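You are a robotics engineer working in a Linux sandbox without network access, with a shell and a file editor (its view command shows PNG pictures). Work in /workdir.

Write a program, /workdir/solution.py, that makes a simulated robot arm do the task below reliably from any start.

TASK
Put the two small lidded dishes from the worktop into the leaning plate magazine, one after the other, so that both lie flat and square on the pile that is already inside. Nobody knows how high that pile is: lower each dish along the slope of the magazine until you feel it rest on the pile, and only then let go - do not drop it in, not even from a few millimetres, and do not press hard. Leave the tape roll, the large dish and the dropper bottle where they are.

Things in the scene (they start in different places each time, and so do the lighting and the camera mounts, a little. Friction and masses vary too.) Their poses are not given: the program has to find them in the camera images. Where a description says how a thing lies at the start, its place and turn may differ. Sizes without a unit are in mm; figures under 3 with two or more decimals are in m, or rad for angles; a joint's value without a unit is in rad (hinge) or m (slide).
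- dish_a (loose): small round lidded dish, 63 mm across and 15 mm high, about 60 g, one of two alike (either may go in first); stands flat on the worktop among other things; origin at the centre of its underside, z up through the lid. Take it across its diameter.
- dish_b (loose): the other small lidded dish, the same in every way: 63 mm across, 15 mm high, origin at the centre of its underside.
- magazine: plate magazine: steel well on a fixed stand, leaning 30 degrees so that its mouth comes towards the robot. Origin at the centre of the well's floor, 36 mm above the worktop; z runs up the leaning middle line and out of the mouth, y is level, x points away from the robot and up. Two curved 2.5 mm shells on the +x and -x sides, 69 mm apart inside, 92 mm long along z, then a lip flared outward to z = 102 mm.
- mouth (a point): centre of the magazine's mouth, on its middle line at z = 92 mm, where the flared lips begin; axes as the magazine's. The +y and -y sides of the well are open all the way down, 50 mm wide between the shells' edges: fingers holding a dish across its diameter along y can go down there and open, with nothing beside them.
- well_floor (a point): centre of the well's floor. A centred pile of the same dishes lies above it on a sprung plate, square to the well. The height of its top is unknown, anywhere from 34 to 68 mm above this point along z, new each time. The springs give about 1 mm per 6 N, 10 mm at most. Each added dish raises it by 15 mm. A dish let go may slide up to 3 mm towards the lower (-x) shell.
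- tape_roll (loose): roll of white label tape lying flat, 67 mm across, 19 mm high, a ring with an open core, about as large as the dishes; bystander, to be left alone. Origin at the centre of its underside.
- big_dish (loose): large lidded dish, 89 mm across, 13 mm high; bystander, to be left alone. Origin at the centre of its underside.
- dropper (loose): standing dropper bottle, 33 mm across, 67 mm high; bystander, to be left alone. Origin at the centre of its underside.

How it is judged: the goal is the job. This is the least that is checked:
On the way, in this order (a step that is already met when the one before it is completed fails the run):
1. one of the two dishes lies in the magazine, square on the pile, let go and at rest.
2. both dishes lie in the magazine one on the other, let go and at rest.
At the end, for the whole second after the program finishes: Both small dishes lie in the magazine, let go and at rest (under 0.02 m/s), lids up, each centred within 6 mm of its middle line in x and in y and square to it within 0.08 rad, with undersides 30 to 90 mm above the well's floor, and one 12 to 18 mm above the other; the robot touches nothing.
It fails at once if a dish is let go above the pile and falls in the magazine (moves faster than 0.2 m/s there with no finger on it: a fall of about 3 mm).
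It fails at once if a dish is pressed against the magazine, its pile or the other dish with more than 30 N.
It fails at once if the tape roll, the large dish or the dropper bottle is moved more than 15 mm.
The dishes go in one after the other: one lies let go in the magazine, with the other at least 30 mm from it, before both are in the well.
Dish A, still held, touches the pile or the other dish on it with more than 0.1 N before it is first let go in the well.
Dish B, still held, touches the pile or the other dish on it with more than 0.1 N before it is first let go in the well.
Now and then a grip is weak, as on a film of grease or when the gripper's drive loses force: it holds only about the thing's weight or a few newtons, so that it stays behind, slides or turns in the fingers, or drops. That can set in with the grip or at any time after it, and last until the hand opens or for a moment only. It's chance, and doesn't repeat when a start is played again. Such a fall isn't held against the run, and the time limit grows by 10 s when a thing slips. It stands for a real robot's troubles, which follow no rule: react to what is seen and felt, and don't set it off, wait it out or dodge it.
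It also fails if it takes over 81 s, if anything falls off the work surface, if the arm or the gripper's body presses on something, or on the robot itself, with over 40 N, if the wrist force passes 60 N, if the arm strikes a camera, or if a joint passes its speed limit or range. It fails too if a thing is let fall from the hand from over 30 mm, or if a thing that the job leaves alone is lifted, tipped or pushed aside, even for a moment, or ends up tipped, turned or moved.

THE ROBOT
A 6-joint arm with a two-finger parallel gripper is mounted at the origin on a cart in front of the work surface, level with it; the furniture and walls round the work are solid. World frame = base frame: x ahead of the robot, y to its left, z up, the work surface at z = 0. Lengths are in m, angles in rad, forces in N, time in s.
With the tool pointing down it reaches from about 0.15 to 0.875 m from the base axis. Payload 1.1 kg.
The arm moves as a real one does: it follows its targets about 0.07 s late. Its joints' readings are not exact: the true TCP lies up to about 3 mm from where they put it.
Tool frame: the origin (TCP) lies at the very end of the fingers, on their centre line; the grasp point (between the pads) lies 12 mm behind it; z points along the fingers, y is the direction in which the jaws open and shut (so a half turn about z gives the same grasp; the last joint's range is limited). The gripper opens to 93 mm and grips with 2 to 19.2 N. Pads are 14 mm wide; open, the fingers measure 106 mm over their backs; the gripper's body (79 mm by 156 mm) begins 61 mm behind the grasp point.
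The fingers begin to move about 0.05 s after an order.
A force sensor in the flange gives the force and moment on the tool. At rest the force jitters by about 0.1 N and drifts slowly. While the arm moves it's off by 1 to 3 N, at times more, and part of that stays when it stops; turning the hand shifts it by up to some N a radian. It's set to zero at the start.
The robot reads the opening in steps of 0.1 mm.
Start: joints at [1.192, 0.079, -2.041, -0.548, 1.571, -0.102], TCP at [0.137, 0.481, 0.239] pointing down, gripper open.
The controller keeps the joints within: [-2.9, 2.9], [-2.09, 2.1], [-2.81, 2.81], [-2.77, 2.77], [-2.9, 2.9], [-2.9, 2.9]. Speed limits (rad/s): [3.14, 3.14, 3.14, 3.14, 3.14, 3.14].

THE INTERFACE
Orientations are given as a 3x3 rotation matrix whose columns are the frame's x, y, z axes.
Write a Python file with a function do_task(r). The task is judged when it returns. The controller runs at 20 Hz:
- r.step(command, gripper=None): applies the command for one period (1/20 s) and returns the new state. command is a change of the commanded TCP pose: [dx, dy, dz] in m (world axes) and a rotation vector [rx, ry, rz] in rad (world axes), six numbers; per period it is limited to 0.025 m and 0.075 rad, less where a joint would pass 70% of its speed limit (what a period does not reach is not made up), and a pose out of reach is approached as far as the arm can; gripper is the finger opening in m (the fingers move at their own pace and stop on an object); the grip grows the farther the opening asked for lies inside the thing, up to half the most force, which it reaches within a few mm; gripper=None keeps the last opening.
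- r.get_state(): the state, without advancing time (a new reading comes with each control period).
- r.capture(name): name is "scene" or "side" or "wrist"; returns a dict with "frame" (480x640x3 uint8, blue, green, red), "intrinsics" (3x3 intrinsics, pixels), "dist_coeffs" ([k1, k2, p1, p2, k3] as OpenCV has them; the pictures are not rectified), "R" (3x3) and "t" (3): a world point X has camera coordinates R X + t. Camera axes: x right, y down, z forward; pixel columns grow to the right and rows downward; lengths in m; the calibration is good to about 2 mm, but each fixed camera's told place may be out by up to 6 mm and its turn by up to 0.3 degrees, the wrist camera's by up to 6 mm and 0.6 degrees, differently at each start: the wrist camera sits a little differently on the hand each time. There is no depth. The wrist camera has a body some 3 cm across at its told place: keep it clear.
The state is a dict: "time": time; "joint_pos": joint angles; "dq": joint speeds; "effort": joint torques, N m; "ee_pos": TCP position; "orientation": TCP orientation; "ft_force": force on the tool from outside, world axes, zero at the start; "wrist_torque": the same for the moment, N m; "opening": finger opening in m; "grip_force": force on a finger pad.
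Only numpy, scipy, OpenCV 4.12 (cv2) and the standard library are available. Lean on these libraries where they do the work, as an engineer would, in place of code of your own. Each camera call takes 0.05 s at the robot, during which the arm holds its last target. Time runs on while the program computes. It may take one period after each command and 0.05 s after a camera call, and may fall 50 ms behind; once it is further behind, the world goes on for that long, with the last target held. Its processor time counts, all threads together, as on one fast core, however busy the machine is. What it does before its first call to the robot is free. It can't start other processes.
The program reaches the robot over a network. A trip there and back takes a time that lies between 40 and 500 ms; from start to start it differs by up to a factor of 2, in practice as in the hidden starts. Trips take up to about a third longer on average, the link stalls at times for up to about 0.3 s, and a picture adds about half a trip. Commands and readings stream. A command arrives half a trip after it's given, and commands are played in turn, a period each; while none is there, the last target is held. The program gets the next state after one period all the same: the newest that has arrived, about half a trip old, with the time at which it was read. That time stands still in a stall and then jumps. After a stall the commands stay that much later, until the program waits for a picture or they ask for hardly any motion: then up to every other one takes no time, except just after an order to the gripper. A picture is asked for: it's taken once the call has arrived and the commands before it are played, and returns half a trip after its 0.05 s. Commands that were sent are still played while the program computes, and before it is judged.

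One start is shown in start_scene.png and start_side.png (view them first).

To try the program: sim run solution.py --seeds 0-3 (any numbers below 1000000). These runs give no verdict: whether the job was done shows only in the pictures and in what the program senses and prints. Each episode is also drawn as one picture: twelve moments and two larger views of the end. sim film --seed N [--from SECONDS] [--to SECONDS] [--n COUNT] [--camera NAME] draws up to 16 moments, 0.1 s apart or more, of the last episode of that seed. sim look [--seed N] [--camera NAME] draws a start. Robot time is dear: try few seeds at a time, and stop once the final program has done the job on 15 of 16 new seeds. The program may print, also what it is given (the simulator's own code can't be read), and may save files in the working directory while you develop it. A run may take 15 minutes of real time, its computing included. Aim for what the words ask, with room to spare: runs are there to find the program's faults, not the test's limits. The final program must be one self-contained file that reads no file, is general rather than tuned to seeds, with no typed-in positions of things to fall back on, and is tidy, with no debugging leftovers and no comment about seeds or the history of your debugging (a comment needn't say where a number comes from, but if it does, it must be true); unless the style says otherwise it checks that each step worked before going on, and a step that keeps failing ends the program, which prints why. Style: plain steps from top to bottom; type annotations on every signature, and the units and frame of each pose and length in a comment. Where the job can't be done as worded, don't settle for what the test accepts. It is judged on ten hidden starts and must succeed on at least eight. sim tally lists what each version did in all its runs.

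View /workdir/start_scene.png

View /workdir/start_side.png

```bash
cd /workdir; ls -la; sim --help; sim run --help; sim look --help; sim film --help; nproc; python3 -V
```

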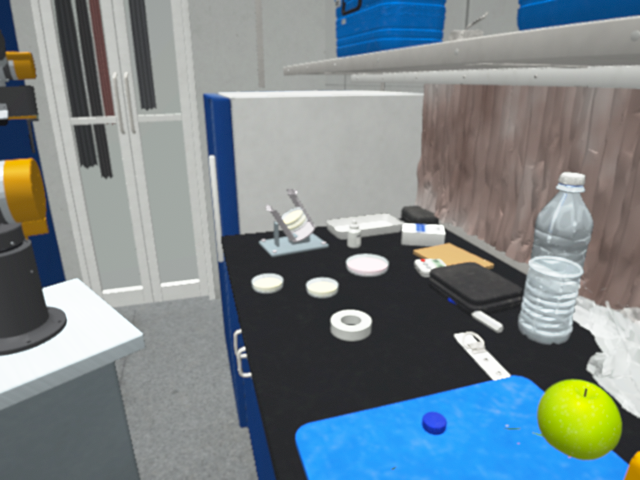

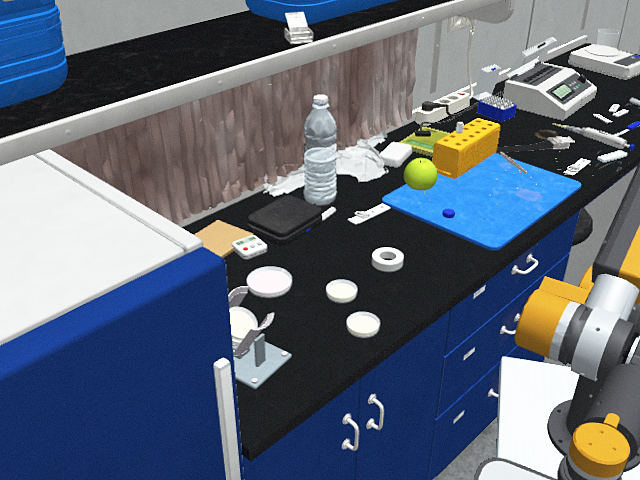

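```text
total 928
drwxr-xr-x  3 agent agent   4096 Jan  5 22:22 .
drwxr-xr-x 23 root  root    4096 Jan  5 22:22 ..
drwxr-xr-x  2 agent agent   4096 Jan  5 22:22 pics
-rw-r--r--  1 agent agent 364645 Jan  1  1970 start_scene.png
-rw-r--r--  1 agent agent 566491 Jan  1  1970 start_side.png
usage: sim [-h] {run,look,film,tally} ...

positional arguments:
  {run,look,film,tally}

options:
  -h, --help            show this help message and exit
usage: sim run [-h] [--seeds SEEDS] [--film] program

positional arguments:
  program

options:
  -h, --help     show this help message and exit
  --seeds SEEDS
  --film
usage: sim look [-h] [--seed SEED] [--camera CAMERA]

options:
  -h, --help       show this help message and exit
  --seed SEED
  --camera CAMERA
usage: sim film [-h] [--seed SEED] [--from START] [--to STOP] [--n N]
                [--camera CAMERA]

options:
  -h, --help       show this help message and exit
  --seed SEED
  --from START
  --to STOP
  --n N
  --camera CAMERA
4
Python 3.13.15
```

```bash
cd /workdir; for s in 0 1 2 3 4 5; do sim look --seed $s; done; sim look --seed 0 --camera wrist; ls pics; sim tally
```

```text
picture: /workdir/pics/look_1.png
picture: /workdir/pics/look_2.png
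picture: /workdir/pics/look_3.png
picture: /workdir/pics/look_4.png
picture: /workdir/pics/look_5.png
picture: /workdir/pics/look_6.png
picture: /workdir/pics/look_7.png
look_1.png
look_2.png
look_3.png
look_4.png
look_5.png
look_6.png
look_7.png
no runs yet
```

```bash
cd /workdir; python3 -c "
import cv2,numpy as np
im=[cv2.imread(f'pics/look_{i}.png') for i in range(1,8)]
print([i.shape for i in im])
cv2.imwrite('m.png',np.vstack([np.hstack(im[0:3]),np.hstack(im[3:6])]))"
```

View /workdir/m.png

View /workdir/pics/look_7.png

```text
[(480, 640, 3), (480, 640, 3), (480, 640, 3), (480, 640, 3), (480, 640, 3), (480, 640, 3), (480, 640, 3)]
```

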